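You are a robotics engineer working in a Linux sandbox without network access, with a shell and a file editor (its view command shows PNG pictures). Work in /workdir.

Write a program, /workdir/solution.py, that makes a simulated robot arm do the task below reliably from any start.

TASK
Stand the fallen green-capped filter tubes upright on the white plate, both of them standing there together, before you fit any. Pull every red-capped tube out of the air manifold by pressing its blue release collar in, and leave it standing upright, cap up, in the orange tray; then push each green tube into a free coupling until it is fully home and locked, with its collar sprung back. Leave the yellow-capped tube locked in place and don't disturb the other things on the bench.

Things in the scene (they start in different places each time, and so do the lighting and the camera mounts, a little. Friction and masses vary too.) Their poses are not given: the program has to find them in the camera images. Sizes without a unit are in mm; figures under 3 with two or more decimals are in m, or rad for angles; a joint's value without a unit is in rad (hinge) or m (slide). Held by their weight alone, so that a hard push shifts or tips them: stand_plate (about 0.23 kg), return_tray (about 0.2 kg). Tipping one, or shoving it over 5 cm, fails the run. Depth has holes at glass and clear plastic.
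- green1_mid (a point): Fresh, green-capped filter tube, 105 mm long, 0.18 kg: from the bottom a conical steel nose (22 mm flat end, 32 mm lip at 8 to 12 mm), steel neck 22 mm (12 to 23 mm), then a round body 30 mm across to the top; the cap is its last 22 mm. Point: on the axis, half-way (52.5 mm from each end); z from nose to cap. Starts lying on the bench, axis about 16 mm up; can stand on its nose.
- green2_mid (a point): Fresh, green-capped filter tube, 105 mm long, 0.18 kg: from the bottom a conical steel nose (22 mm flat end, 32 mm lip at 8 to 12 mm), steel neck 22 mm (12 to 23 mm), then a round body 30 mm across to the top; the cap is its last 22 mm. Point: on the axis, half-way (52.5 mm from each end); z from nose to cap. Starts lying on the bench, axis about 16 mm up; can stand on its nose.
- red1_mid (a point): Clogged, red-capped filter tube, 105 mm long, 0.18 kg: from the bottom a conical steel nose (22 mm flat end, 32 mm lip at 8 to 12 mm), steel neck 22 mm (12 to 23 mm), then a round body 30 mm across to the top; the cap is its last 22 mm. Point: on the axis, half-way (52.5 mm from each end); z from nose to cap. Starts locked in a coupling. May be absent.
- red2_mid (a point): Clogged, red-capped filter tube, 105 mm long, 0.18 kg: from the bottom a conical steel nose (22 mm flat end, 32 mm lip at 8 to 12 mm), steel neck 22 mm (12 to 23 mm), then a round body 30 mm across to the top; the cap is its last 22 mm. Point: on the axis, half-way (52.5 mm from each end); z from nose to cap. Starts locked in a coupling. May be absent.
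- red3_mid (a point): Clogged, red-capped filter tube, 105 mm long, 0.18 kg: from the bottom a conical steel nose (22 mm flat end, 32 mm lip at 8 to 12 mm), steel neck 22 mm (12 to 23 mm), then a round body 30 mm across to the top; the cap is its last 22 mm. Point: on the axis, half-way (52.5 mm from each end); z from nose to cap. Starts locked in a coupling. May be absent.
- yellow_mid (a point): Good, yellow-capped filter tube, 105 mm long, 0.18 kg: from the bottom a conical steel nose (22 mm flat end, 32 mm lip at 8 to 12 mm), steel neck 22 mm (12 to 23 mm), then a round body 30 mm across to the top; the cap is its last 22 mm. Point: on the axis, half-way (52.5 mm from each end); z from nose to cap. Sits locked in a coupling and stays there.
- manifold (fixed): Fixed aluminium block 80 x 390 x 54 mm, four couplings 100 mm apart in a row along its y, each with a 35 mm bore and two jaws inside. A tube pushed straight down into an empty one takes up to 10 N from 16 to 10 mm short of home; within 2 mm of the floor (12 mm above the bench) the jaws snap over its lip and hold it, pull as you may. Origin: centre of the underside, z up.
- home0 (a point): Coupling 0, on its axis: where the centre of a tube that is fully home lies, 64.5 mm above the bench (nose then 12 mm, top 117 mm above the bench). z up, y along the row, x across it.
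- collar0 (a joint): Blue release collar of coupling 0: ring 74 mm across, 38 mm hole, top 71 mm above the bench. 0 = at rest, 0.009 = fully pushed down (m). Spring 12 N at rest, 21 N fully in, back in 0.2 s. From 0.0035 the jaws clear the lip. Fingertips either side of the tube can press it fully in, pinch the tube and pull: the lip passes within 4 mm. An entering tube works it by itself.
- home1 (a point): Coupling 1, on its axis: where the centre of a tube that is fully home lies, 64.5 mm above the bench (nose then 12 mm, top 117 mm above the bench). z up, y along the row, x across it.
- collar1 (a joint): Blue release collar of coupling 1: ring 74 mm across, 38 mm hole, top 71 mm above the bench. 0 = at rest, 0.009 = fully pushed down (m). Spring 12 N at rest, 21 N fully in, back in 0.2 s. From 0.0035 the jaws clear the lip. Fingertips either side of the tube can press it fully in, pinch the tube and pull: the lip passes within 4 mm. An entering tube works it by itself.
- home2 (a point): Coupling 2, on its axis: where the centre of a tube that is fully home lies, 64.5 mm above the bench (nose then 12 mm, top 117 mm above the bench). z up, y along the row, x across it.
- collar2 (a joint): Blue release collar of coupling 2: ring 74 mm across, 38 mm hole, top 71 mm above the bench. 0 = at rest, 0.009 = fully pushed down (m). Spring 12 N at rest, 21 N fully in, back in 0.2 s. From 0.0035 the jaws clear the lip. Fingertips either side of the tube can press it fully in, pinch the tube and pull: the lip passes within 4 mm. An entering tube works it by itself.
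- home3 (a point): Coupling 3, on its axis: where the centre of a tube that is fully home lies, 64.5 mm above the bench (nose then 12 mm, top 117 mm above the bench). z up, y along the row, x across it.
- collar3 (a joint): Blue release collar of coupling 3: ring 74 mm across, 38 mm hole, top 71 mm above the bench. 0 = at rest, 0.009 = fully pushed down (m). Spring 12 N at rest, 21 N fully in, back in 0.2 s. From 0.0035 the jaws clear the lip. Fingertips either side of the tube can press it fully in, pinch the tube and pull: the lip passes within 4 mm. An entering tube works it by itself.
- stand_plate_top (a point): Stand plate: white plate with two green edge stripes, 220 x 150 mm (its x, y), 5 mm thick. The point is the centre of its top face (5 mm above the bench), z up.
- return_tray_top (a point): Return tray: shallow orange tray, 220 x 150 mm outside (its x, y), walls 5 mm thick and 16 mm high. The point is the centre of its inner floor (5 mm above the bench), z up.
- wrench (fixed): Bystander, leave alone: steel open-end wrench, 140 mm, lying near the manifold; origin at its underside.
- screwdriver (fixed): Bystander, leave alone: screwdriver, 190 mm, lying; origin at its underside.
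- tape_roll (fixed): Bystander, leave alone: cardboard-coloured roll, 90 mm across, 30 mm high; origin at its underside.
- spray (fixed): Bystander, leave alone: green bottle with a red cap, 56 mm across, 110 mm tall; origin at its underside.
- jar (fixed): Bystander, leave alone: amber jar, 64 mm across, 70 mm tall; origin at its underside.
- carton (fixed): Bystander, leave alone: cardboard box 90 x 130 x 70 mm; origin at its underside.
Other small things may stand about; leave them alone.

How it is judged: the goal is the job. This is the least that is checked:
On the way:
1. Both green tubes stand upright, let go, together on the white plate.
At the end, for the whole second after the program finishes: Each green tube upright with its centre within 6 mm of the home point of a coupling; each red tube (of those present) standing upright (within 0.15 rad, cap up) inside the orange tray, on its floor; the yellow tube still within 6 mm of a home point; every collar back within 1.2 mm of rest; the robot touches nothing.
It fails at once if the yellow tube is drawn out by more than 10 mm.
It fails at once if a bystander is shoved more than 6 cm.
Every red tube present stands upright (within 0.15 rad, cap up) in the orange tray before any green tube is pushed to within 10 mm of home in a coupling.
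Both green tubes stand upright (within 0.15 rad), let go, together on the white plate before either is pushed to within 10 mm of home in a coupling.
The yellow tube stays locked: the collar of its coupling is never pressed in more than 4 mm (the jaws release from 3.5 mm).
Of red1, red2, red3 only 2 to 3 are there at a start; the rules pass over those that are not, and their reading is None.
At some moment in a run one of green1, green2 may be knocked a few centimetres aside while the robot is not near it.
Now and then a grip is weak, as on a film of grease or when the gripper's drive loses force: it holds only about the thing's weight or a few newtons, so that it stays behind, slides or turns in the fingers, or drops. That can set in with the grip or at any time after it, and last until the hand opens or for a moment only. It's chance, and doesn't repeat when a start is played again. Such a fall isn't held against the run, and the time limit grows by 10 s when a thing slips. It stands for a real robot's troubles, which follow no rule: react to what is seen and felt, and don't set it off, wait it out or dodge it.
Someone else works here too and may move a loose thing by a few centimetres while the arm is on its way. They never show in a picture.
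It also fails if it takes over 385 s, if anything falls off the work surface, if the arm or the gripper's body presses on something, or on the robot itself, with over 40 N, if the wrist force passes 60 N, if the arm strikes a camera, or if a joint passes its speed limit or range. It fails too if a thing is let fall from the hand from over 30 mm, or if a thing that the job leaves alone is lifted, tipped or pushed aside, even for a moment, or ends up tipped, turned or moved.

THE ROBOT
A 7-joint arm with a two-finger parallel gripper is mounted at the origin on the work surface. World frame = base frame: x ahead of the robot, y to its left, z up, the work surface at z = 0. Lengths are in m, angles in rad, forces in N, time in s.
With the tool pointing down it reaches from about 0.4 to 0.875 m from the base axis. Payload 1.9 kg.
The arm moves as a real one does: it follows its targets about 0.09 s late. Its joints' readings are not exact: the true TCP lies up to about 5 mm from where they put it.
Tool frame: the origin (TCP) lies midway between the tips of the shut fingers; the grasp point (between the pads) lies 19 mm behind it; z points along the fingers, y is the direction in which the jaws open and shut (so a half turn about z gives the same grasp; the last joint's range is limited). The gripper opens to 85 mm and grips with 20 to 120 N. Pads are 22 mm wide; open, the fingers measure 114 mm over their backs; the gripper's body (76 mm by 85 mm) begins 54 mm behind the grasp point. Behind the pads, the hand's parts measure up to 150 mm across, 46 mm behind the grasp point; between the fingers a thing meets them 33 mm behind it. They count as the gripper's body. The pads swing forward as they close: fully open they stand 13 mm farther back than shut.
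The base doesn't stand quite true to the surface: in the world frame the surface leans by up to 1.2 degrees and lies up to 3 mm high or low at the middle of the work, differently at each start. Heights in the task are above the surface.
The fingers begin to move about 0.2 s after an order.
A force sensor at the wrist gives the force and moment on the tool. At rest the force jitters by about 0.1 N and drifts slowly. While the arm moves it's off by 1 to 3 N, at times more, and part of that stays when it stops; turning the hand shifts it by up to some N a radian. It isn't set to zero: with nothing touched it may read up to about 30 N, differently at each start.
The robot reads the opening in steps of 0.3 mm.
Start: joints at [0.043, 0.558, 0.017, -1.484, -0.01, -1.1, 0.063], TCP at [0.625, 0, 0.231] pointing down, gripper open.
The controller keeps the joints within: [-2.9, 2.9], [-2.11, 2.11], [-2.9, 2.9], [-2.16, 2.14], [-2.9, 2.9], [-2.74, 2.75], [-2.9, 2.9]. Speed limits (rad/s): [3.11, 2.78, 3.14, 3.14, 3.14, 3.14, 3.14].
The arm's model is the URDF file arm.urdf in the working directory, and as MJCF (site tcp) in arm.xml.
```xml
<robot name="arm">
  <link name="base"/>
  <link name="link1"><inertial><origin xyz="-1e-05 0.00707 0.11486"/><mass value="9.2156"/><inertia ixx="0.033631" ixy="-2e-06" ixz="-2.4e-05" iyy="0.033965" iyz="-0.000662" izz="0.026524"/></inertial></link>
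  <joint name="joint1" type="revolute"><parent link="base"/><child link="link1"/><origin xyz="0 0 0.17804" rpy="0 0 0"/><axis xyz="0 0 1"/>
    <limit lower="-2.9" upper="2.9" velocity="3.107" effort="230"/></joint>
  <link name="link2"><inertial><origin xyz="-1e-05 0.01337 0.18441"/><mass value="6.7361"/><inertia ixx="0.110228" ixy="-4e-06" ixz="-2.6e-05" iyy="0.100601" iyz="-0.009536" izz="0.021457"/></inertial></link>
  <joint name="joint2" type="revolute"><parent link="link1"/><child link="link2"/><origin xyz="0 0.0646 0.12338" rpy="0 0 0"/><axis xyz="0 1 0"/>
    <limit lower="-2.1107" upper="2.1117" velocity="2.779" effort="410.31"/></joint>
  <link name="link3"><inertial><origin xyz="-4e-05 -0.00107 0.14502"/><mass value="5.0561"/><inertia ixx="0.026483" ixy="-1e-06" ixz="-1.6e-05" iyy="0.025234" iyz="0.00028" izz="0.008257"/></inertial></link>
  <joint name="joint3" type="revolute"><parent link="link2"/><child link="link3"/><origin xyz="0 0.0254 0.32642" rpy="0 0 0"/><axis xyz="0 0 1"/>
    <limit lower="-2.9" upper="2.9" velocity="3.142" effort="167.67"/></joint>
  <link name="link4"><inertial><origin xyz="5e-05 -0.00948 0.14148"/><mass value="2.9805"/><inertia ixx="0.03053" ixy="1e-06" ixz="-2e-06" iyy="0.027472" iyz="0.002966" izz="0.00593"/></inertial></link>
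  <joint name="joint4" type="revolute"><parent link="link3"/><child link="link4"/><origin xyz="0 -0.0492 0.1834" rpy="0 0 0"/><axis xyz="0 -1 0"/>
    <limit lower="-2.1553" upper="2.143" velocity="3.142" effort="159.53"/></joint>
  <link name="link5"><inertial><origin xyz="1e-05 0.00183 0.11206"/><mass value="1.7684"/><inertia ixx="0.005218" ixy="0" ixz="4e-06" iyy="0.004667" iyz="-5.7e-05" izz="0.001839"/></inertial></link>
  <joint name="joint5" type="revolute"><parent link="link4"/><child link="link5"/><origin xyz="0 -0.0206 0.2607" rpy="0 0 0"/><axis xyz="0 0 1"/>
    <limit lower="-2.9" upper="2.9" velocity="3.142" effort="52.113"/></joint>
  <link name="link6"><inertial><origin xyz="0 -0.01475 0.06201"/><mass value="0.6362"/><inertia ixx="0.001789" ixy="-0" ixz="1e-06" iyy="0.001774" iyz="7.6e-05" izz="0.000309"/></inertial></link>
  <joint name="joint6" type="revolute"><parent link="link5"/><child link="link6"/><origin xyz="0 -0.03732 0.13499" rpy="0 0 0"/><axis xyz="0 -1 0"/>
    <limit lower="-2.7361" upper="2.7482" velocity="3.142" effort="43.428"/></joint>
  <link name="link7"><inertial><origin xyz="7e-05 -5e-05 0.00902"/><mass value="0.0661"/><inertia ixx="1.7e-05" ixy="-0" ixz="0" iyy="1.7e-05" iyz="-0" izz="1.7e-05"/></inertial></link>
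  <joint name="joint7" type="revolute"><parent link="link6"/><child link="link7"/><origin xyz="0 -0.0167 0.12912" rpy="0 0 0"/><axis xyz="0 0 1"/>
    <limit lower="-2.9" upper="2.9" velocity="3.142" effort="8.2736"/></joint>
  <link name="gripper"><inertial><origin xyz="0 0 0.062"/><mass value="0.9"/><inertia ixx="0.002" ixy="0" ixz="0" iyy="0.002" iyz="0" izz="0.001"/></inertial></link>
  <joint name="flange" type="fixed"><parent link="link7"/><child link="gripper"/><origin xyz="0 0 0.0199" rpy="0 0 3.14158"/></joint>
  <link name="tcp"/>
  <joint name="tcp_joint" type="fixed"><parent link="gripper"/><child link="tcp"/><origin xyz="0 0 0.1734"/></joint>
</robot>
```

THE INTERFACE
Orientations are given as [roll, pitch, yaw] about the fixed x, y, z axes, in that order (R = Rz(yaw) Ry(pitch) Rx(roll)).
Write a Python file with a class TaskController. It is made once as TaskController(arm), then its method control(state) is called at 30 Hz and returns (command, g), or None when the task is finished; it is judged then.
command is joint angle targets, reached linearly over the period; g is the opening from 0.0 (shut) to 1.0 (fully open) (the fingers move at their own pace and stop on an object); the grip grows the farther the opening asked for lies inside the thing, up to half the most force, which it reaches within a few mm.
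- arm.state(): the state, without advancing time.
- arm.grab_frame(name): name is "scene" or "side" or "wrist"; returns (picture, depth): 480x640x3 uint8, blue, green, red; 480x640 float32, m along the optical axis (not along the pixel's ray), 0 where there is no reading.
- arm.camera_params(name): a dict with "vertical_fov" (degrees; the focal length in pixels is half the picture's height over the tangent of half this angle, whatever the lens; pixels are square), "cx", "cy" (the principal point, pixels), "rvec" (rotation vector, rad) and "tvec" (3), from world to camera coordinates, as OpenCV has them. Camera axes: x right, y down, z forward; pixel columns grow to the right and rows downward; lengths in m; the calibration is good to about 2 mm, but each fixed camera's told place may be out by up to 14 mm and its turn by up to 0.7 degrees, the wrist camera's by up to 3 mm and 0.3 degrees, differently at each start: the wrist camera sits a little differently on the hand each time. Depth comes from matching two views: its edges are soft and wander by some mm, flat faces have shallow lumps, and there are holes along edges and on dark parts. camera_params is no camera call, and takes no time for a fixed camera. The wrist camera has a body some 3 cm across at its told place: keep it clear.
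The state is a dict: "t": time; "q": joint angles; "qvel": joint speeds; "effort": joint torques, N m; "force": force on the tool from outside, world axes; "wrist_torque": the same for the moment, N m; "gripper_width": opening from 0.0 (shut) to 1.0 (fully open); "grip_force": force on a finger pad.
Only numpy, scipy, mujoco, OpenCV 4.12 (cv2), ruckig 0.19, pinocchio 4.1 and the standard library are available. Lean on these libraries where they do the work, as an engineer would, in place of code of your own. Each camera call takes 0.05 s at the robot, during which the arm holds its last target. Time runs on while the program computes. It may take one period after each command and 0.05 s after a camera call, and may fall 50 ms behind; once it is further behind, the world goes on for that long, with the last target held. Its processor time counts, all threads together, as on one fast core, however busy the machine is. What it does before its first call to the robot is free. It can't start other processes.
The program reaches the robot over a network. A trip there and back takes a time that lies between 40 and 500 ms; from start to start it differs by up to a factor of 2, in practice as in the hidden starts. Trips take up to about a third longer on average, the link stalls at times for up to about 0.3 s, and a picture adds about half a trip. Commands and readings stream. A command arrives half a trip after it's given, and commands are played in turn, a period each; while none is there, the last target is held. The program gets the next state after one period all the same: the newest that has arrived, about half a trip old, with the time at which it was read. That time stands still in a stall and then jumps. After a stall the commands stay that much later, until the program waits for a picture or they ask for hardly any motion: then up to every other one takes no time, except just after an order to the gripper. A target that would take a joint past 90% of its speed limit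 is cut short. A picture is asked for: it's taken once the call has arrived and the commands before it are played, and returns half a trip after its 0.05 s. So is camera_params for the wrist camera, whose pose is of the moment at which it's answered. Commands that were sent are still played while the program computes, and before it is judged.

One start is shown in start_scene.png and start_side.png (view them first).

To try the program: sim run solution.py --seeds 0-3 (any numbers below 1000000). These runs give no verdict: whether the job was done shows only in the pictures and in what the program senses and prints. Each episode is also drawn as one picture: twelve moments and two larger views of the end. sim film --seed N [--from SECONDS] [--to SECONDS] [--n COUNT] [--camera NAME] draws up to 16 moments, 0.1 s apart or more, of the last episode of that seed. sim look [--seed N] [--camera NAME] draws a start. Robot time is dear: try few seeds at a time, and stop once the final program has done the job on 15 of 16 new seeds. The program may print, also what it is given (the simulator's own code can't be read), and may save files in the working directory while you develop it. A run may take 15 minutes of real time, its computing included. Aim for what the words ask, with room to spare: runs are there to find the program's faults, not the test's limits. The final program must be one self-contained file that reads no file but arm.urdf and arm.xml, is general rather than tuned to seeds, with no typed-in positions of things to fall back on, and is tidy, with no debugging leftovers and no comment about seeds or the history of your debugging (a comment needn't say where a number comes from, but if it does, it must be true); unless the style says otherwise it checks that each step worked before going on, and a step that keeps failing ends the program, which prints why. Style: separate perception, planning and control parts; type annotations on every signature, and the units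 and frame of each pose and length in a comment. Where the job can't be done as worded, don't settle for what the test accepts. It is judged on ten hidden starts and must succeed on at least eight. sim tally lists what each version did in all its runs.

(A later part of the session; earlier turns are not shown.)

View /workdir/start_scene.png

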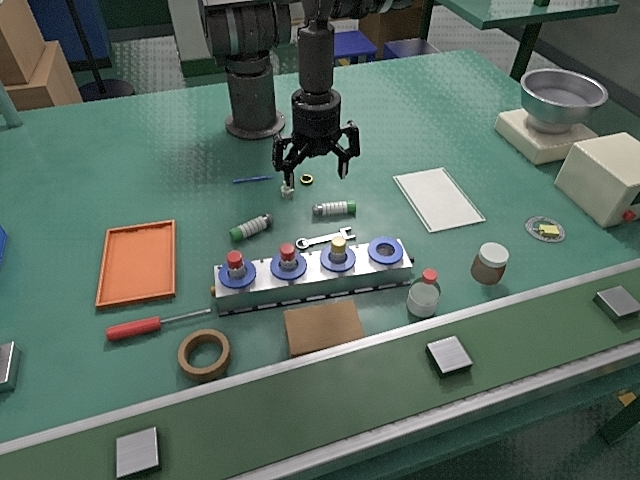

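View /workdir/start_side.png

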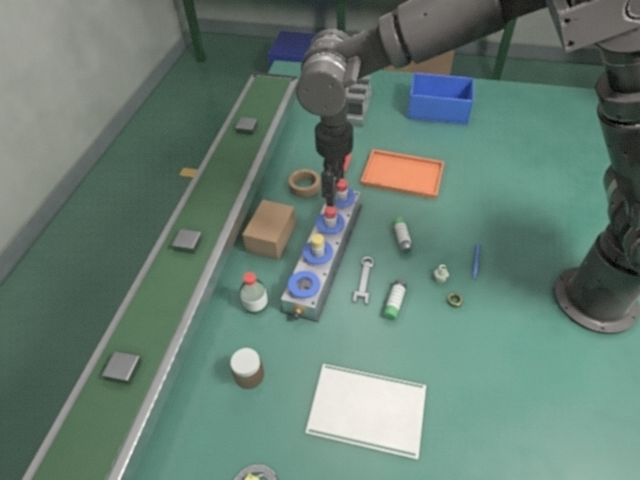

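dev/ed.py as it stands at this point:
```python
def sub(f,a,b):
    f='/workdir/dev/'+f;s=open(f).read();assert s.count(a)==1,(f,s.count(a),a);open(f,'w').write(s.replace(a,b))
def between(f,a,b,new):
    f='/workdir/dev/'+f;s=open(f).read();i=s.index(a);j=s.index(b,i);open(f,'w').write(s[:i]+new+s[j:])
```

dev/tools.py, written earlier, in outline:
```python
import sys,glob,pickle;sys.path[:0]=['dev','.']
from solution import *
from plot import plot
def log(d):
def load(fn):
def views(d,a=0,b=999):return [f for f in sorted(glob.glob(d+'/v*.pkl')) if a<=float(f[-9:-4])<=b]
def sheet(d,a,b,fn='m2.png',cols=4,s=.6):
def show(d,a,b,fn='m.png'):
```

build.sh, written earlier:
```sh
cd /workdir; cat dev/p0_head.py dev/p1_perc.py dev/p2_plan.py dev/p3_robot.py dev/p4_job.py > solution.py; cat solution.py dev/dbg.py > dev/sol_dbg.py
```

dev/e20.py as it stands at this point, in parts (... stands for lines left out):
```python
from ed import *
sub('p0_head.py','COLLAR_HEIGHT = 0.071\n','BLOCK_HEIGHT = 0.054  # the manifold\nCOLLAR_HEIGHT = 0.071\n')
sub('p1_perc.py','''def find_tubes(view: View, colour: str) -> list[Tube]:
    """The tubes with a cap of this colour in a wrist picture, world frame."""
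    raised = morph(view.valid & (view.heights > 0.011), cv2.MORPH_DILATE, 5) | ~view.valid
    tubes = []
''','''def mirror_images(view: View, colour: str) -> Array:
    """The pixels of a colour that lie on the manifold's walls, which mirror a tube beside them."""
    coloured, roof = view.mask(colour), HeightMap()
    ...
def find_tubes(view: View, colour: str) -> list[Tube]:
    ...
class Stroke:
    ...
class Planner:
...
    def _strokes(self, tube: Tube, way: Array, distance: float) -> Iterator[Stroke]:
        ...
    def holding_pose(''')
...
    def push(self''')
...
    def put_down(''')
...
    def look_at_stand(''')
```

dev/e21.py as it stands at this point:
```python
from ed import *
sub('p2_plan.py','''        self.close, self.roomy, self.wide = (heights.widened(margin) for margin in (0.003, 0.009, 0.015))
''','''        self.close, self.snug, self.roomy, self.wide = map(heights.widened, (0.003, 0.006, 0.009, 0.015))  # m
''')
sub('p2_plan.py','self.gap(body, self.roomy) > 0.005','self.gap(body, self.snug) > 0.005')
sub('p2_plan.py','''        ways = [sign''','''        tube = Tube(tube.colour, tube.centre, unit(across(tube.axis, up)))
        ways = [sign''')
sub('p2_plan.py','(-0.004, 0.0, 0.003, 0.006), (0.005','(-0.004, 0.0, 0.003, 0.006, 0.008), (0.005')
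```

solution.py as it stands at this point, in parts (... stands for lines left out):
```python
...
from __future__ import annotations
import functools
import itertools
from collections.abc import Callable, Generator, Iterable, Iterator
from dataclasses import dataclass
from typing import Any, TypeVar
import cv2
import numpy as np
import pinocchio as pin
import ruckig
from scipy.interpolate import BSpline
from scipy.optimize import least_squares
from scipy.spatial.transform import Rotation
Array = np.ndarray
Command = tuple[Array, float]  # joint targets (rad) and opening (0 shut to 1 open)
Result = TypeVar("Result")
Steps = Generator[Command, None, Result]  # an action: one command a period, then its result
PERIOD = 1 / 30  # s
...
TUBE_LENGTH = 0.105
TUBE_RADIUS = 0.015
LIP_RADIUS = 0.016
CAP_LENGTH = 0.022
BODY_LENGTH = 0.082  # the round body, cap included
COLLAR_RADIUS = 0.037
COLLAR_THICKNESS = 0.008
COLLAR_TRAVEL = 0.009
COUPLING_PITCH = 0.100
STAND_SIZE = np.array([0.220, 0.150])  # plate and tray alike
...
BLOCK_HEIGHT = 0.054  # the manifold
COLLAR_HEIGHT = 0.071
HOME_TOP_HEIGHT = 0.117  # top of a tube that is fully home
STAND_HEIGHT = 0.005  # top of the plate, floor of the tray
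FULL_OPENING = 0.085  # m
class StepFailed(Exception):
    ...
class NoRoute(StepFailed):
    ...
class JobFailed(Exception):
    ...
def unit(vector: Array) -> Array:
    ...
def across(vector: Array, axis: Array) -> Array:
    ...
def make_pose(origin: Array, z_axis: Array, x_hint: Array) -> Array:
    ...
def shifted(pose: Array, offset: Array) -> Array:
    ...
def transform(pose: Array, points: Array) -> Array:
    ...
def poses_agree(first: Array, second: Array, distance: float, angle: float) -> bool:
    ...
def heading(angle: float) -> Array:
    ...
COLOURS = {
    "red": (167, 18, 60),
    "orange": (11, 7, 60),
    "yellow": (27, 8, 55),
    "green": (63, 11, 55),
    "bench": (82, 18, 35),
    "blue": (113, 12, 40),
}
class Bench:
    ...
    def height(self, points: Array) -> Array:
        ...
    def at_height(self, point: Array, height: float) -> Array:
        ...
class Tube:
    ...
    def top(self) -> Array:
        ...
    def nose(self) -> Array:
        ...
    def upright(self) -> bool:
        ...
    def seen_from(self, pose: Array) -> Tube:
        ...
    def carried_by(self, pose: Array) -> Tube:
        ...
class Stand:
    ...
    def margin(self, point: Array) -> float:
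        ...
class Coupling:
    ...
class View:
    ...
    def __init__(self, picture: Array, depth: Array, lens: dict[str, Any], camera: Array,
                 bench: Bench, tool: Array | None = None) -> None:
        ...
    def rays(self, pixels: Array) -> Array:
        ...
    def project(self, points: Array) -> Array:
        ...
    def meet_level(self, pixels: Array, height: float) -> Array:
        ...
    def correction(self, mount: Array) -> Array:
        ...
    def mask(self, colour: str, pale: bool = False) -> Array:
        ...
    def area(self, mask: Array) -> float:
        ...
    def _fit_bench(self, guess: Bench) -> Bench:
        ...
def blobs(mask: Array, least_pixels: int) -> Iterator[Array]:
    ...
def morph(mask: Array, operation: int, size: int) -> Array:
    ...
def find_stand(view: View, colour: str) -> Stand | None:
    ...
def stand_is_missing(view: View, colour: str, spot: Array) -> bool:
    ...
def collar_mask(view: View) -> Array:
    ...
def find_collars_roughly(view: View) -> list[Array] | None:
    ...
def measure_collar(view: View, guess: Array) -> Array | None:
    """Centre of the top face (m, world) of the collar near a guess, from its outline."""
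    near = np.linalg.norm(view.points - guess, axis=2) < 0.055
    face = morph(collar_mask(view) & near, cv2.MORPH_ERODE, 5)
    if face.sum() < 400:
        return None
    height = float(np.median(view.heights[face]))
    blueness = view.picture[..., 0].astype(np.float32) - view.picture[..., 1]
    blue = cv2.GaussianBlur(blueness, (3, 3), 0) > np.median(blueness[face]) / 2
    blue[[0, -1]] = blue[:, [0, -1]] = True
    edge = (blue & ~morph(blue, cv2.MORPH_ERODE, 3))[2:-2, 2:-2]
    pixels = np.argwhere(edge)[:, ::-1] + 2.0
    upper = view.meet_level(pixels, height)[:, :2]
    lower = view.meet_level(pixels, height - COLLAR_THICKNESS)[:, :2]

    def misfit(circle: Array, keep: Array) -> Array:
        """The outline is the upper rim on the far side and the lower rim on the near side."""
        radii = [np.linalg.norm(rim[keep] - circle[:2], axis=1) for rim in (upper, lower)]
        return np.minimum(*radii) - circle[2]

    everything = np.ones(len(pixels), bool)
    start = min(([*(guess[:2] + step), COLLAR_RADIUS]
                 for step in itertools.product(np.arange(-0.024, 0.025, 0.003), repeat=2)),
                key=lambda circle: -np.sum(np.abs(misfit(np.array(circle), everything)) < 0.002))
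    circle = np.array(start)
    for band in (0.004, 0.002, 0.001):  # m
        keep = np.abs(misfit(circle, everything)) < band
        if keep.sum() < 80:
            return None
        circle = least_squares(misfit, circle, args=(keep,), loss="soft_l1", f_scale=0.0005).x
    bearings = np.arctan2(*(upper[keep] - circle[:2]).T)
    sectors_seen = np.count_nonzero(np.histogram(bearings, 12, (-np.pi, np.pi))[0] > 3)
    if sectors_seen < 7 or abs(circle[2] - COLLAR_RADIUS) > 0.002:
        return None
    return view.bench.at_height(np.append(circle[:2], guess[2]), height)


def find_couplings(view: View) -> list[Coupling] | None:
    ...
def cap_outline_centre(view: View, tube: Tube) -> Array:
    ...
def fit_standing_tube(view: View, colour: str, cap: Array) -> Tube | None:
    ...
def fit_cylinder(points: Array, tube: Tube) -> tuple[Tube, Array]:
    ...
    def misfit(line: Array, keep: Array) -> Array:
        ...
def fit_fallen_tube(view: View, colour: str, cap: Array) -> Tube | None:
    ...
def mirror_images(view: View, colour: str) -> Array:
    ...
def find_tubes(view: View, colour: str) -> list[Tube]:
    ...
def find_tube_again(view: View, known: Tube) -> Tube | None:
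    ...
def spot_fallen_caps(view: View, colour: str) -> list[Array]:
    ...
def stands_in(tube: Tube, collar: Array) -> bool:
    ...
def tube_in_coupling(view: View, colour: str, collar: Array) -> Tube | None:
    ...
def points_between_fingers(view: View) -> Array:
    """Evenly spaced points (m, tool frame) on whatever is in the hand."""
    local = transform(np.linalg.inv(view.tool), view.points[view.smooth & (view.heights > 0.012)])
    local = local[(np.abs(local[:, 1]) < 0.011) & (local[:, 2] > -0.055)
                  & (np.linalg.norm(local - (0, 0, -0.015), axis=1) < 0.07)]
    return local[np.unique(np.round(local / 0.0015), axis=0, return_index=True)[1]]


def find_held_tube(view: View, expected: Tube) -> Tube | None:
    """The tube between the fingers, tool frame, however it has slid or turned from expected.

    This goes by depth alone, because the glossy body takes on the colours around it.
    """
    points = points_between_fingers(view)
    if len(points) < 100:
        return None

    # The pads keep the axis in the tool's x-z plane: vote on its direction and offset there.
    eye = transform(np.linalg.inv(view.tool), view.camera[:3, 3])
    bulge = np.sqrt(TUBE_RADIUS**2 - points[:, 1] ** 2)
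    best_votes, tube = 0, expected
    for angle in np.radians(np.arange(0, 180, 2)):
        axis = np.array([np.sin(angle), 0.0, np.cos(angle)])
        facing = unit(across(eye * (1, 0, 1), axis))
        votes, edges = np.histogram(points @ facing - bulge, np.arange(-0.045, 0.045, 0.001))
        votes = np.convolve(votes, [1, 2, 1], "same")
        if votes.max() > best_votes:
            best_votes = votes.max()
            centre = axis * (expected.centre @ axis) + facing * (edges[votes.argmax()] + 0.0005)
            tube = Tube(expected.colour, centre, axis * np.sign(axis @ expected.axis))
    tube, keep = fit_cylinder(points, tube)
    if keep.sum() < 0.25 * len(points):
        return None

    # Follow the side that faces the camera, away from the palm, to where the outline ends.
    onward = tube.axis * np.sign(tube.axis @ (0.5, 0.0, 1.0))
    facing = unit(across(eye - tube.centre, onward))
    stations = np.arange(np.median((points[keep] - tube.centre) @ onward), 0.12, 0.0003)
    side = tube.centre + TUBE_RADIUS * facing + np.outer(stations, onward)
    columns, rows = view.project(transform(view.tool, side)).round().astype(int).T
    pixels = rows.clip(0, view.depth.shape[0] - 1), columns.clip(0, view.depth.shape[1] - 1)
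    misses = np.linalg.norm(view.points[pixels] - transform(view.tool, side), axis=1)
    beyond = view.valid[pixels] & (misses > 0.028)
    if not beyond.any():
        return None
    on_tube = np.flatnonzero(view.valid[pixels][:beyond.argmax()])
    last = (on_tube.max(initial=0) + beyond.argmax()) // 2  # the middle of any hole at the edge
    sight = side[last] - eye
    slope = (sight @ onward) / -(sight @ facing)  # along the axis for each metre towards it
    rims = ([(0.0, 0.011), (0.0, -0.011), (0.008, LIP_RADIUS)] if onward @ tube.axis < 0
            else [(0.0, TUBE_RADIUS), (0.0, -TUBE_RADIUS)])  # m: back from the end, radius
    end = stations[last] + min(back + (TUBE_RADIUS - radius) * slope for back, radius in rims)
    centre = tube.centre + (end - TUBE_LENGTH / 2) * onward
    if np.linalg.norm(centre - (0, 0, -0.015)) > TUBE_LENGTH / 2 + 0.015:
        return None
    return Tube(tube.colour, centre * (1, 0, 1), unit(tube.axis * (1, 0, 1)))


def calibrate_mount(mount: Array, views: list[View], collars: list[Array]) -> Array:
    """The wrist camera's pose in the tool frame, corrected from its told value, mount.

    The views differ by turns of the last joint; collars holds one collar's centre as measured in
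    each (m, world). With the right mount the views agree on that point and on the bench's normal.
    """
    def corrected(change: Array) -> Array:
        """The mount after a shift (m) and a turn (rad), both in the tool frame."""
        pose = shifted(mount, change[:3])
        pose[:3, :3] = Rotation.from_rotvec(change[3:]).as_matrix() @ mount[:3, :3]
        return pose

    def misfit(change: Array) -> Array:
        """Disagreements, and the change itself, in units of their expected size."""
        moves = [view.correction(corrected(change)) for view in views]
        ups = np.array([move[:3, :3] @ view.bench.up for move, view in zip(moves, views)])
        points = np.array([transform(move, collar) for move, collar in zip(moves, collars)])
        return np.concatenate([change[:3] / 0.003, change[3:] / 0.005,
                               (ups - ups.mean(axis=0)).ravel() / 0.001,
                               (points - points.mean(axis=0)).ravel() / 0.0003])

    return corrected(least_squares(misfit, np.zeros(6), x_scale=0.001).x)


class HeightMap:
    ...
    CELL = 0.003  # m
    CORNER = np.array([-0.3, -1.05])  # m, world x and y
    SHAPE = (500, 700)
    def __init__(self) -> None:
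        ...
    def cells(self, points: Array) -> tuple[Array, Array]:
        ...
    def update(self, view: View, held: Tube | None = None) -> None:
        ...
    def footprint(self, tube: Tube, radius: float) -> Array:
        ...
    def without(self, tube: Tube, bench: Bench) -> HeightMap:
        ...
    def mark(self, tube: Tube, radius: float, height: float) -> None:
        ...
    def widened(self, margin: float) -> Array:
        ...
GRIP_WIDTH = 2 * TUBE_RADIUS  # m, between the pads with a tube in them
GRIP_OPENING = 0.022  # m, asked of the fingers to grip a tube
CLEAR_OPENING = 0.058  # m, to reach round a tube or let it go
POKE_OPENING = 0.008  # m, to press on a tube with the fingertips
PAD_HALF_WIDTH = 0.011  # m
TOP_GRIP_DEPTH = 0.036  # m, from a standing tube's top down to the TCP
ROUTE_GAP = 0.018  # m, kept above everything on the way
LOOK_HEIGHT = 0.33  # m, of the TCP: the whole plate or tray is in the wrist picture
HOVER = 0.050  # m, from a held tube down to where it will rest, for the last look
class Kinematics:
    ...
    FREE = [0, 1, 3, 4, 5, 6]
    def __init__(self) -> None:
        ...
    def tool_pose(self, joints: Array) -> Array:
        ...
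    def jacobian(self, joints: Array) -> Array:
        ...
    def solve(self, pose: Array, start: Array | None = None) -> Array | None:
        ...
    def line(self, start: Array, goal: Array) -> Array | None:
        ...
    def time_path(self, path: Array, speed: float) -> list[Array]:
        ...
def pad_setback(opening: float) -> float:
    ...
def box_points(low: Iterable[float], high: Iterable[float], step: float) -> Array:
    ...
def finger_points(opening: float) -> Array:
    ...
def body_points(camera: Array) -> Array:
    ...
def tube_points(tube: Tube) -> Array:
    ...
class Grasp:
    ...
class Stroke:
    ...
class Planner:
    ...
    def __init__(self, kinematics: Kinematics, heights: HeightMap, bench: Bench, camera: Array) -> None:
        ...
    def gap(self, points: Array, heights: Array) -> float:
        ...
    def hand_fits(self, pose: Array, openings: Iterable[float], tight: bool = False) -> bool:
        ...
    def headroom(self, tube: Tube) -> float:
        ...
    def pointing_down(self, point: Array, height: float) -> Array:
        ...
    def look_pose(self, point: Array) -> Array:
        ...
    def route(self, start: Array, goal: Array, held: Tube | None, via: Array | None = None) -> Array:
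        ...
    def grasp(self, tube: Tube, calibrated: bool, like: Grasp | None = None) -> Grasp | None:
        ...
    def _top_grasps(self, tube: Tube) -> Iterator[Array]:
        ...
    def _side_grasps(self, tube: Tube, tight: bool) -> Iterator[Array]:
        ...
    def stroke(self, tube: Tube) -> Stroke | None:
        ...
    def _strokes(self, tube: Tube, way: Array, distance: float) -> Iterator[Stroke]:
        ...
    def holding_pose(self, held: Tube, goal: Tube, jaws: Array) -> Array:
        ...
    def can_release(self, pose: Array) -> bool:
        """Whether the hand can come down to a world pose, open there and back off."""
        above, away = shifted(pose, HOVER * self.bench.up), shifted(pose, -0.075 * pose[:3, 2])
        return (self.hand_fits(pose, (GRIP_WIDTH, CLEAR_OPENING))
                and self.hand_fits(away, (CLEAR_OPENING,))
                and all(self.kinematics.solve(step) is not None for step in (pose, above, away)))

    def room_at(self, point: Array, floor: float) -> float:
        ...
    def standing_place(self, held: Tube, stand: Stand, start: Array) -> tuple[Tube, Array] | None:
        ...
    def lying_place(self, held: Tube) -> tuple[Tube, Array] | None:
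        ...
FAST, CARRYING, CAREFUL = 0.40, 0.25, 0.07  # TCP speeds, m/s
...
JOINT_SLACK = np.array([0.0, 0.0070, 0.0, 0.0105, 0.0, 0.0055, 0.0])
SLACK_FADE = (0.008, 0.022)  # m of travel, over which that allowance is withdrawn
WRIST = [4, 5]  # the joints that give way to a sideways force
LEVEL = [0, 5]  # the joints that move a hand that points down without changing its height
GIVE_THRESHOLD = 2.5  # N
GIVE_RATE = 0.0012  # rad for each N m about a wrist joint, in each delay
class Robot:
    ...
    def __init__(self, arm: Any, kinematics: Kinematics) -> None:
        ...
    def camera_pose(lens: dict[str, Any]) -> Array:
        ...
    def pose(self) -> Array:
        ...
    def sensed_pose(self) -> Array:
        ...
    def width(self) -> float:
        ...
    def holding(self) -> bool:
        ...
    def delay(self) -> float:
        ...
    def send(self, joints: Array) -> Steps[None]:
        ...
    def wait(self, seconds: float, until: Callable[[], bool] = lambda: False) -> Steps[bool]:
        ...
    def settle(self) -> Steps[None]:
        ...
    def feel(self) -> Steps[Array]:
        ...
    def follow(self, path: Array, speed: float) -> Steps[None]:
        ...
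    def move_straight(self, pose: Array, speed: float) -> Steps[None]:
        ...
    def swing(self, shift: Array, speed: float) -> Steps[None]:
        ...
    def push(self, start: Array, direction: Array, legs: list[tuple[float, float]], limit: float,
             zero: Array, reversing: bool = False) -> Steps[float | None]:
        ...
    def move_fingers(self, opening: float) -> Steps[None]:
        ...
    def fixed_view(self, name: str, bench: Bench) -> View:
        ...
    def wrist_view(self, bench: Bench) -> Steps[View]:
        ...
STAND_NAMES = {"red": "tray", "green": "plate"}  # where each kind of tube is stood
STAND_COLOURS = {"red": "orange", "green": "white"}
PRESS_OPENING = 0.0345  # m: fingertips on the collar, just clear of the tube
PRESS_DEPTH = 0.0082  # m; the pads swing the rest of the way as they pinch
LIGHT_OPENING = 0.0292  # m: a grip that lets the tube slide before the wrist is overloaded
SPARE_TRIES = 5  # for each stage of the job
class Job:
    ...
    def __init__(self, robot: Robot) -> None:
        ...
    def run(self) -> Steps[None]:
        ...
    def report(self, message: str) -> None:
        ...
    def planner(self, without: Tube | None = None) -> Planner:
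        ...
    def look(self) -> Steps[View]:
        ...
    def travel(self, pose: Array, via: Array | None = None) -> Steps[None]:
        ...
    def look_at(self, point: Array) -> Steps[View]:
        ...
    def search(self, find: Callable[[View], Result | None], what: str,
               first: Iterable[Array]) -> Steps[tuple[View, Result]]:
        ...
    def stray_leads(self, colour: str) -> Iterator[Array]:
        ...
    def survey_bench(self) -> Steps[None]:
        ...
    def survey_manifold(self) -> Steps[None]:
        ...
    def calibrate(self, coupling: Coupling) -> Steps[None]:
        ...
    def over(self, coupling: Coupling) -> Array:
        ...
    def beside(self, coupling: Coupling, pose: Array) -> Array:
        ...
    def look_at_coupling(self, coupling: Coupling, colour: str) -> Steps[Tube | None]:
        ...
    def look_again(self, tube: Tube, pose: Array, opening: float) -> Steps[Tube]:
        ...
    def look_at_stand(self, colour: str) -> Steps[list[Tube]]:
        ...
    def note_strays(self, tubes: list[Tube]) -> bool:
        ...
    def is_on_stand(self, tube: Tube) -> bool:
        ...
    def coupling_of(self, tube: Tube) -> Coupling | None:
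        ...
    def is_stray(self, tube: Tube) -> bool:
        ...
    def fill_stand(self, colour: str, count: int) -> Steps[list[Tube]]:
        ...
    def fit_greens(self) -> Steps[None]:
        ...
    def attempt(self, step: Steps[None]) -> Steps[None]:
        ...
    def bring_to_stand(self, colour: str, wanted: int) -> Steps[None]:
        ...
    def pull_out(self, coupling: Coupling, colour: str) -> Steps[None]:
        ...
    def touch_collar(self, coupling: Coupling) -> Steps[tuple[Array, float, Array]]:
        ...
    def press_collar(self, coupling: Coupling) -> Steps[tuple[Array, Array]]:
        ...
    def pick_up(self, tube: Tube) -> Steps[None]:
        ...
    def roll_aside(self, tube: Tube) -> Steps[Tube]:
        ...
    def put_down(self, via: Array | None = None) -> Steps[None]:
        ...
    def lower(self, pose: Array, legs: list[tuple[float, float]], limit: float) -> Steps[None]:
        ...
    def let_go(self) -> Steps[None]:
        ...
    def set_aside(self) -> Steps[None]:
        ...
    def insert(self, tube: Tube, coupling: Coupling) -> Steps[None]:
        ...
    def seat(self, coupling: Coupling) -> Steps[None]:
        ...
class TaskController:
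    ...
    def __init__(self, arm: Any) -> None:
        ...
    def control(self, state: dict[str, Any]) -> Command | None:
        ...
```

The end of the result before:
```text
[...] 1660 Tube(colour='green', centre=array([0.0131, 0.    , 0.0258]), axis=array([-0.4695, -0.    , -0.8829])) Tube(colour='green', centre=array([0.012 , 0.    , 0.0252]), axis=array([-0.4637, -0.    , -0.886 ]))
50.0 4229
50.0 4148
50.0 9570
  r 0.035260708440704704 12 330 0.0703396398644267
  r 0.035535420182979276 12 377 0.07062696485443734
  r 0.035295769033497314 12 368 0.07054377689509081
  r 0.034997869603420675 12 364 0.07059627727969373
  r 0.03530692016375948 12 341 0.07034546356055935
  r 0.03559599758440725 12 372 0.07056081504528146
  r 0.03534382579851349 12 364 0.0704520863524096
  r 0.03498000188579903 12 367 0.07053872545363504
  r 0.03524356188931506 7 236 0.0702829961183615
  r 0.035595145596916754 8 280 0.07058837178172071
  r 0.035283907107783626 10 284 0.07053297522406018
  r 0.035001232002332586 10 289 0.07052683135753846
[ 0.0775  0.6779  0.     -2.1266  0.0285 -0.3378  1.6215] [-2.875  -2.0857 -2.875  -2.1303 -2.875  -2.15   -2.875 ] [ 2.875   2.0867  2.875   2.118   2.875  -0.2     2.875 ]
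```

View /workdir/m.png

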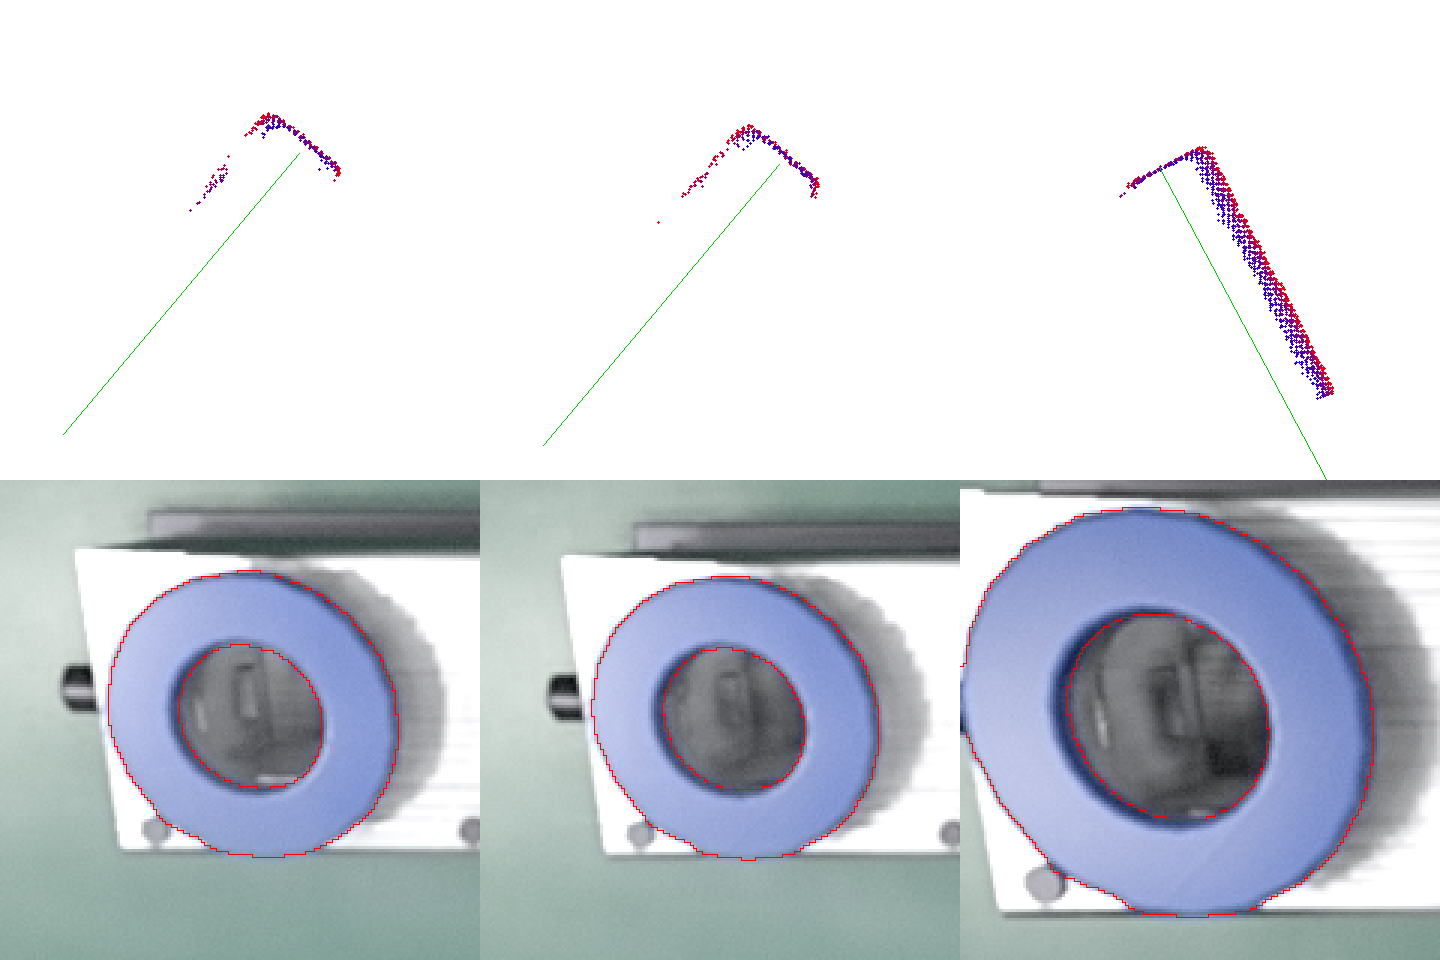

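```bash
cd /workdir && cp solution.py dev/solution_v2.py && cat > dev/e23.py <<'E'
from ed import *
sub('p1_perc.py','abs(circle[2] - COLLAR_RADIUS) > 0.002:','abs(circle[2] - COLLAR_RADIUS) > 0.004:  # glare eats into the outline')
between('p1_perc.py','''    # The pads keep the axis''','''    tube, keep = fit_cylinder(points, tube)
    if keep.sum() < 0.25''','''    eye = transform(np.linalg.inv(view.tool), view.camera[:3, 3])
    side_votes, normal, offset = vote_on_surface(points, np.sqrt(TUBE_RADIUS**2 - points[:, 1] ** 2), eye)
    end_votes, end_normal, end_offset = vote_on_surface(points, 0.0, eye)
    if end_votes > side_votes:
        return fit_end_face(points[np.abs(points @ end_normal - end_offset) < 0.0015], eye, expected)
    axis = np.cross(normal, (0.0, 1.0, 0.0))
    tube = Tube(expected.colour, axis * (expected.centre @ axis) + normal * offset,
                axis * np.sign(axis @ expected.axis))
''')
sub('p1_perc.py','''def find_held_tube(''','''def vote_on_surface(points: Array, bulge: Array | float, eye: Array) -> tuple[int, Array, float]:
    """The plane along the jaws that most points (m, tool frame) lie bulge (m) in front of, seen from eye (m).

    The pads keep a tube's axis in the tool's x-z plane, so its side and its end are such surfaces.
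    Returns the votes, the plane's unit normal and its offset (m) along that.
    """
    best = (0, np.zeros(3), 0.0)
    for angle in np.radians(np.arange(0, 180, 2)):
        normal = np.array([np.cos(angle), 0.0, np.sin(angle)])
        normal *= np.sign(normal @ eye)
        votes, edges = np.histogram(points @ normal - bulge, np.arange(-0.07, 0.07, 0.001))
        votes = np.convolve(votes, [1, 2, 1], "same")
        if votes.max() > best[0]:
            best = (int(votes.max()), normal, float(edges[votes.argmax()] + 0.0005))
    return best


def fit_end_face(face: Array, eye: Array, expected: Tube) -> Tube | None:
    """The held tube (tool frame) from points (m) on the end that it turns to the camera at eye (m)."""
    face = face * (1, 0, 1)
    middle = face.mean(axis=0)
    along = np.linalg.svd(face - middle, full_matrices=False)[2][0]
    rims = np.percentile((face - middle) @ along, (2, 98))
    if not 0.016 < np.ptp(rims) < 0.036:
        return None
    outward = unit(across((eye - middle) * (1, 0, 1), along))
    centre = middle + rims.mean() * along - outward * TUBE_LENGTH / 2
    return Tube(expected.colour, centre, outward * np.sign(outward @ expected.axis))


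def find_held_tube(''')
sub('p2_plan.py','''        above, away = shifted(pose, HOVER * self.bench.up), shifted(pose, -0.075 * pose[:3, 2])
''','''        above, below = (shifted(pose, height * self.bench.up) for height in (HOVER, -0.01))
        away = shifted(pose, -0.075 * pose[:3, 2])
''')
sub('p2_plan.py','for step in (pose, above, away)','for step in (below, above, away)')
E
cd dev && python3 e23.py && cd .. && sh dev/build.sh && awk 'length>120' solution.py; cat > dev/x3.py <<'E'
from tools import *
import solution_v2 as O
n=0
for f in sorted(glob.glob('data/r22*/v*.pkl')):
    r=pickle.load(open(f,'rb'))
    if not r['held']:continue
    v=load(f);e=Tube(**r['held']);a,b=O.find_held_tube(v,e),find_held_tube(v,e);n+=1
    if (a is None)!=(b is None) or (a and (np.linalg.norm(a.centre-b.centre)>.001 or a.axis@b.axis<.9998)):print(f,'\n  exp',e,'\n  old',a,'\n  new',b)
print(n)
E
python3 dev/x3.py
cat > dev/mc.py <<'E'
from tools import *
import collections
K=Kinematics();rng=np.random.default_rng(int(sys.argv[1]));C=collections.Counter()
d=sys.argv[2];m=HeightMap();st=None;tubes=[]
for f in views(d,0,float(sys.argv[3])):
    v=load(f)
    if v.r['held']:continue
    m.update(v);st=find_stand(v,'white') or st;tubes+=find_tubes(v,'green');b=v.bench
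for t in tubes:m=m.without(t,b)
P=Planner(K,m,b,np.array([.075,.013,-.143]))
def go(t,cal):
    g=P.grasp(t,cal)
    if g is None:return 'nograsp'
    h=t.seen_from(g.pose);q=K.solve(shifted(g.pose,HOVER*b.up))
    try:
        P.route(K.solve(P.look_pose(st.centre)),g.before,None)
        if K.line(K.solve(g.before),g.pose) is None:return 'line'
        pl=P.standing_place(h,st,q) or P.lying_place(h)
        if pl is None:return 'noplace'
        P.route(q,shifted(pl[1],HOVER*b.up),h)
    except NoRoute:return 'noroute'
    if pl[0].upright:return 'stand'
    return 'lay-'+(go(pl[0],cal) if t.colour=='green' and go.depth.append(1) is None and len(go.depth)<3 else 'loop')
for i in range(150):
    c=b.at_height(np.array([rng.uniform(.27,.56),rng.uniform(-.25,.25),0]),.0155);t=Tube('green',c,unit(across(heading(rng.uniform(0,6.283)),b.up)))
    if m.heights[m.footprint(t,.016)].max()>.004:continue
    go.depth=[];r=go(t,False)
    if r=='nograsp':go.depth=[];r='cal-'+go(t,True)
    if r=='cal-nograsp' and P.stroke(t):r='roll'
    C[r]+=1
    if not r.endswith(('stand','roll')):print(r,c,t.axis)
print(C)
E
python3 dev/mc.py 1 data/r228988887_30185 39 & python3 dev/mc.py 2 data/r228121223_9412 31; wait
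```

```text
data/r226469104_28825/v105.5.pkl 
  exp Tube(colour='red', centre=array([ 0.0002,  0.    , -0.0015]), axis=array([-0.0009,  0.    , -1.    ])) 
  old Tube(colour='red', centre=array([-0.0008,  0.    , -0.0693]), axis=array([-0.1009, -0.    , -0.9949])) 
  new Tube(colour='red', centre=array([-0.0429,  0.    , -0.0222]), axis=array([-1.    , -0.    , -0.0056]))
data/r226469104_28825/v221.1.pkl 
  exp Tube(colour='green', centre=array([ 0.0009, -0.    ,  0.0154]), axis=array([-0.0015,  0.    , -1.    ])) 
  old Tube(colour='green', centre=array([-0.0074,  0.    , -0.0659]), axis=array([-0.2304,  0.    , -0.9731])) 
  new Tube(colour='green', centre=array([-0.0079,  0.    , -0.0668]), axis=array([-0.2356,  0.    , -0.9719]))
data/r226469112_28820/v141.2.pkl 
  exp Tube(colour='red', centre=array([-0.002 , -0.    , -0.0004]), axis=array([-0.0045,  0.    , -1.    ])) 
  old Tube(colour='red', centre=array([ 0.0024,  0.    , -0.0699]), axis=array([-0.0233, -0.    , -0.9997])) 
  new Tube(colour='red', centre=array([-0.0431,  0.    , -0.0226]), axis=array([-1.    , -0.    , -0.0068]))
data/r226469112_28820/v289.9.pkl 
  exp Tube(colour='green', centre=array([ 0.0024, -0.    ,  0.0131]), axis=array([-0.0142, -0.    , -0.9999])) 
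  old Tube(colour='green', centre=array([ 0.0047,  0.    , -0.0708]), axis=array([ 0.0231,  0.    , -0.9997])) 
  new Tube(colour='green', centre=array([-0.0427,  0.    , -0.0239]), axis=array([-0.9984, -0.    , -0.0566]))
data/r226469123_28819/v018.0.pkl 
  exp Tube(colour='green', centre=array([-0.0005, -0.    , -0.0056]), axis=array([-0.765 ,  0.    , -0.6441])) 
  old Tube(colour='green', centre=array([ 0.0007, -0.    , -0.0047]), axis=array([-0.7666,  0.    , -0.6421])) 
  new None
data/r226469123_28819/v077.0.pkl 
  exp Tube(colour='green', centre=array([ 0.    ,  0.    , -0.0075]), axis=array([0.9063, 0.    , 0.4226])) 
  old Tube(colour='green', centre=array([-0.0037, -0.    , -0.01  ]), axis=array([ 0.9077, -0.    ,  0.4197])) 
  new None
data/r226469123_28819/v081.4.pkl 
  exp Tube(colour='green', centre=array([-0.0037, -0.    , -0.01  ]), axis=array([ 0.9077, -0.    ,  0.4197])) 
  old Tube(colour='green', centre=array([-0.0038, -0.    , -0.0101]), axis=array([ 0.9088, -0.    ,  0.4172])) 
  new None
data/r226469123_28819/v152.5.pkl 
  exp Tube(colour='red', centre=array([ 0.0009,  0.    , -0.003 ]), axis=array([-0.0193,  0.    , -0.9998])) 
  old Tube(colour='red', centre=array([ 0.0059,  0.    , -0.0701]), axis=array([ 0.0606, -0.    , -0.9982])) 
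  new Tube(colour='red', centre=array([-0.0431,  0.    , -0.0242]), axis=array([-1.    , -0.    , -0.0063]))
data/r227161561_19471/v010.1.pkl 
  exp Tube(colour='green', centre=array([-0.    ,  0.    , -0.0056]), axis=array([-0.766 , -0.    , -0.6428])) 
  old Tube(colour='green', centre=array([-0.0002, -0.    , -0.0073]), axis=array([-0.761 ,  0.    , -0.6487])) 
  new None
data/r227161561_19471/v012.5.pkl 
  exp Tube(colour='green', centre=array([-0.0002, -0.    , -0.0073]), axis=array([-0.761 ,  0.    , -0.6487])) 
  old Tube(colour='green', centre=array([-0.0003, -0.    , -0.0074]), axis=array([-0.7614, -0.    , -0.6482])) 
  new None
data/r227161561_19471/v029.9.pkl 
  exp Tube(colour='green', centre=array([ 0.    ,  0.    , -0.0056]), axis=array([-0.766 ,  0.    , -0.6428])) 
  old Tube(colour='green', centre=array([-0.0001, -0.    , -0.0049]), axis=array([-0.7622, -0.    , -0.6473])) 
  new None
data/r227161561_19471/v033.1.pkl 
  exp Tube(colour='green', centre=array([-0.0001, -0.    , -0.0049]), axis=array([-0.7622, -0.    , -0.6473])) 
  old Tube(colour='green', centre=array([-0.0002, -0.    , -0.0051]), axis=array([-0.7649, -0.    , -0.6442])) 
  new None
data/r227161561_19471/v122.8.pkl 
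  exp Tube(colour='red', centre=array([-0.0003,  0.    , -0.0026]), axis=array([ 0.,  0., -1.])) 
  old Tube(colour='red', centre=array([-0.0278,  0.    ,  0.0246]), axis=array([-0.9957,  0.    , -0.0925])) 
  new Tube(colour='red', centre=array([0.0059, 0.    , 0.0662]), axis=array([ 0.0999,  0.    , -0.995 ]))
data/r227161563_19470/v013.2.pkl 
  exp Tube(colour='green', centre=array([-0.    ,  0.    , -0.0056]), axis=array([-0.766 ,  0.    , -0.6428])) 
  old Tube(colour='green', centre=array([ 0.0002, -0.    , -0.005 ]), axis=array([-0.7631,  0.    , -0.6463])) 
  new None
data/r227161563_19470/v016.5.pkl 
  exp Tube(colour='green', centre=array([ 0.0002, -0.    , -0.005 ]), axis=array([-0.7631,  0.    , -0.6463])) 
  old Tube(colour='green', centre=array([ 0.0008, -0.    , -0.0046]), axis=array([-0.7646, -0.    , -0.6445])) 
  new None
data/r228988887_30185/v010.1.pkl 
  exp Tube(colour='green', centre=array([-0.0167,  0.    ,  0.0154]), axis=array([ 0.6428, -0.    , -0.766 ])) 
  old Tube(colour='green', centre=array([-0.0202, -0.    , -0.0414]), axis=array([0.7785, 0.    , 0.6276])) 
  new Tube(colour='green', centre=array([-0.0142,  0.    ,  0.0128]), axis=array([ 0.6311,  0.    , -0.7757]))
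data/r228988887_30185/v045.3.pkl 
  exp Tube(colour='green', centre=array([-0.0167,  0.    ,  0.0186]), axis=array([ 0.6428,  0.    , -0.766 ])) 
  old Tube(colour='green', centre=array([-0.0208, -0.    , -0.0384]), axis=array([0.7713, 0.    , 0.6365])) 
  new Tube(colour='green', centre=array([-0.0154,  0.    ,  0.0159]), axis=array([ 0.6394,  0.    , -0.7689]))
194
Counter({'stand': 53, 'lay-stand': 26, 'cal-lay-stand': 2, 'cal-stand': 1})
Counter({'stand': 49, 'lay-stand': 28, 'cal-stand': 1})
```

```bash
cd /workdir && cat > dev/e24.py <<'E'
from ed import *
s=open('/workdir/dev/p1_perc.py').read()
i=s.index('    # Follow the side that faces');j=s.index('    centre = tube.centre + (end - TUBE_LENGTH / 2) * onward')
follow=s[i:j]
between('p1_perc.py','def vote_on_surface','def calibrate_mount','''def vote_on_plane(points: Array, bulge: Array | float, eye: Array) -> tuple[Array, float]:
    """The plane along the jaws that most points (m, tool frame) lie bulge (m) in front of, seen from eye (m).

    The pads keep a tube's axis in the tool's x-z plane, so its side and its end each give such a plane.
    Returns the plane's unit normal and its offset (m) along that.
    """
    best_votes, plane = 0, (unit(eye), 0.0)
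    for angle in np.radians(np.arange(0, 180, 2)):
        normal = np.array([np.cos(angle), 0.0, np.sin(angle)])
        normal *= np.sign(normal @ eye)
        votes, edges = np.histogram(points @ normal - bulge, np.arange(-0.06, 0.06, 0.001))
        votes = np.convolve(votes, [1, 2, 1], "same")
        if votes.max() > best_votes:
            best_votes, plane = votes.max(), (normal, edges[votes.argmax()] + 0.0005)
    return plane


def fit_held_end(points: Array, eye: Array, expected: Tube) -> Tube | None:
    """The held tube, if most points (m) on it are on an end that faces the camera at eye (m); tool frame."""
    normal, offset = vote_on_plane(points, 0.0, eye)
    face = points[np.abs(points @ normal - offset) < 0.0015] * (1, 0, 1)
    if len(face) < 0.5 * len(points):
        return None
    middle = face.mean(axis=0)
    along = np.linalg.svd(face - middle, full_matrices=False)[2][0]
    rims = np.percentile((face - middle) @ along, (2, 98))
    outward = unit(across(normal, along))
    if not 0.016 < np.ptp(rims) < 0.034 or outward @ unit(eye - middle) < 0.8:
        return None
    centre = middle + rims.mean() * along - outward * TUBE_LENGTH / 2
    return Tube(expected.colour, centre, outward * np.sign(outward @ expected.axis))


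def fit_held_side(view: View, points: Array, eye: Array, expected: Tube) -> Tube | None:
    """The held tube, if points (m) on it show its side to the camera at eye (m); tool frame."""
    normal, offset = vote_on_plane(points, np.sqrt(TUBE_RADIUS**2 - points[:, 1] ** 2), eye)
    axis = np.cross(normal, (0.0, 1.0, 0.0))
    centre = axis * (expected.centre @ axis) + normal * offset
    tube, keep = fit_cylinder(points, Tube(expected.colour, centre, axis * np.sign(axis @ expected.axis)))
    if keep.sum() < 0.25 * len(points):
        return None

'''+follow+'''    centre = tube.centre + (end - TUBE_LENGTH / 2) * onward
    return Tube(tube.colour, centre * (1, 0, 1), unit(tube.axis * (1, 0, 1)))


def find_held_tube(view: View, expected: Tube) -> Tube | None:
    """The tube between the fingers, tool frame, however it has slid or turned from expected.

    This goes by depth alone, because the glossy body takes on the colours around it.
    """
    points = points_between_fingers(view)
    if len(points) < 100:
        return None
    eye = transform(np.linalg.inv(view.tool), view.camera[:3, 3])
    tube = fit_held_end(points, eye, expected) or fit_held_side(view, points, eye, expected)
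    if tube is None or np.linalg.norm(tube.centre - (0, 0, -0.015)) > TUBE_LENGTH / 2 + 0.015:
        return None
    return tube


''')
E
cd dev && python3 e24.py && cd .. && sh dev/build.sh && awk 'length>120' solution.py; python3 dev/x3.py; python3 - <<'E'
from dev.tools import *
# spread of the manifold survey over all logged runs
n=bad=0
for d in sorted(glob.glob('data/r22*')):
    for f in views(d):
        r=pickle.load(open(f,'rb'))
        if 'survey_manifold/search' in r['tag']:
            n+=1
            if find_couplings(load(f)) is None:print('miss',f)
            break
print(n)
E
```

```text
data/r226469104_28825/v221.1.pkl 
  exp Tube(colour='green', centre=array([ 0.0009, -0.    ,  0.0154]), axis=array([-0.0015,  0.    , -1.    ])) 
  old Tube(colour='green', centre=array([-0.0074,  0.    , -0.0659]), axis=array([-0.2304,  0.    , -0.9731])) 
  new Tube(colour='green', centre=array([-0.0079,  0.    , -0.0668]), axis=array([-0.2356,  0.    , -0.9719]))
data/r227161561_19471/v122.8.pkl 
  exp Tube(colour='red', centre=array([-0.0003,  0.    , -0.0026]), axis=array([ 0.,  0., -1.])) 
  old Tube(colour='red', centre=array([-0.0278,  0.    ,  0.0246]), axis=array([-0.9957,  0.    , -0.0925])) 
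  new None
data/r228988887_30185/v010.1.pkl 
  exp Tube(colour='green', centre=array([-0.0167,  0.    ,  0.0154]), axis=array([ 0.6428, -0.    , -0.766 ])) 
  old Tube(colour='green', centre=array([-0.0202, -0.    , -0.0414]), axis=array([0.7785, 0.    , 0.6276])) 
  new Tube(colour='green', centre=array([-0.0142,  0.    ,  0.0128]), axis=array([ 0.6311, -0.    , -0.7757]))
data/r228988887_30185/v045.3.pkl 
  exp Tube(colour='green', centre=array([-0.0167,  0.    ,  0.0186]), axis=array([ 0.6428,  0.    , -0.766 ])) 
  old Tube(colour='green', centre=array([-0.0208, -0.    , -0.0384]), axis=array([0.7713, 0.    , 0.6365])) 
  new Tube(colour='green', centre=array([-0.0154,  0.    ,  0.0159]), axis=array([ 0.6394, -0.    , -0.7689]))
194
13
```

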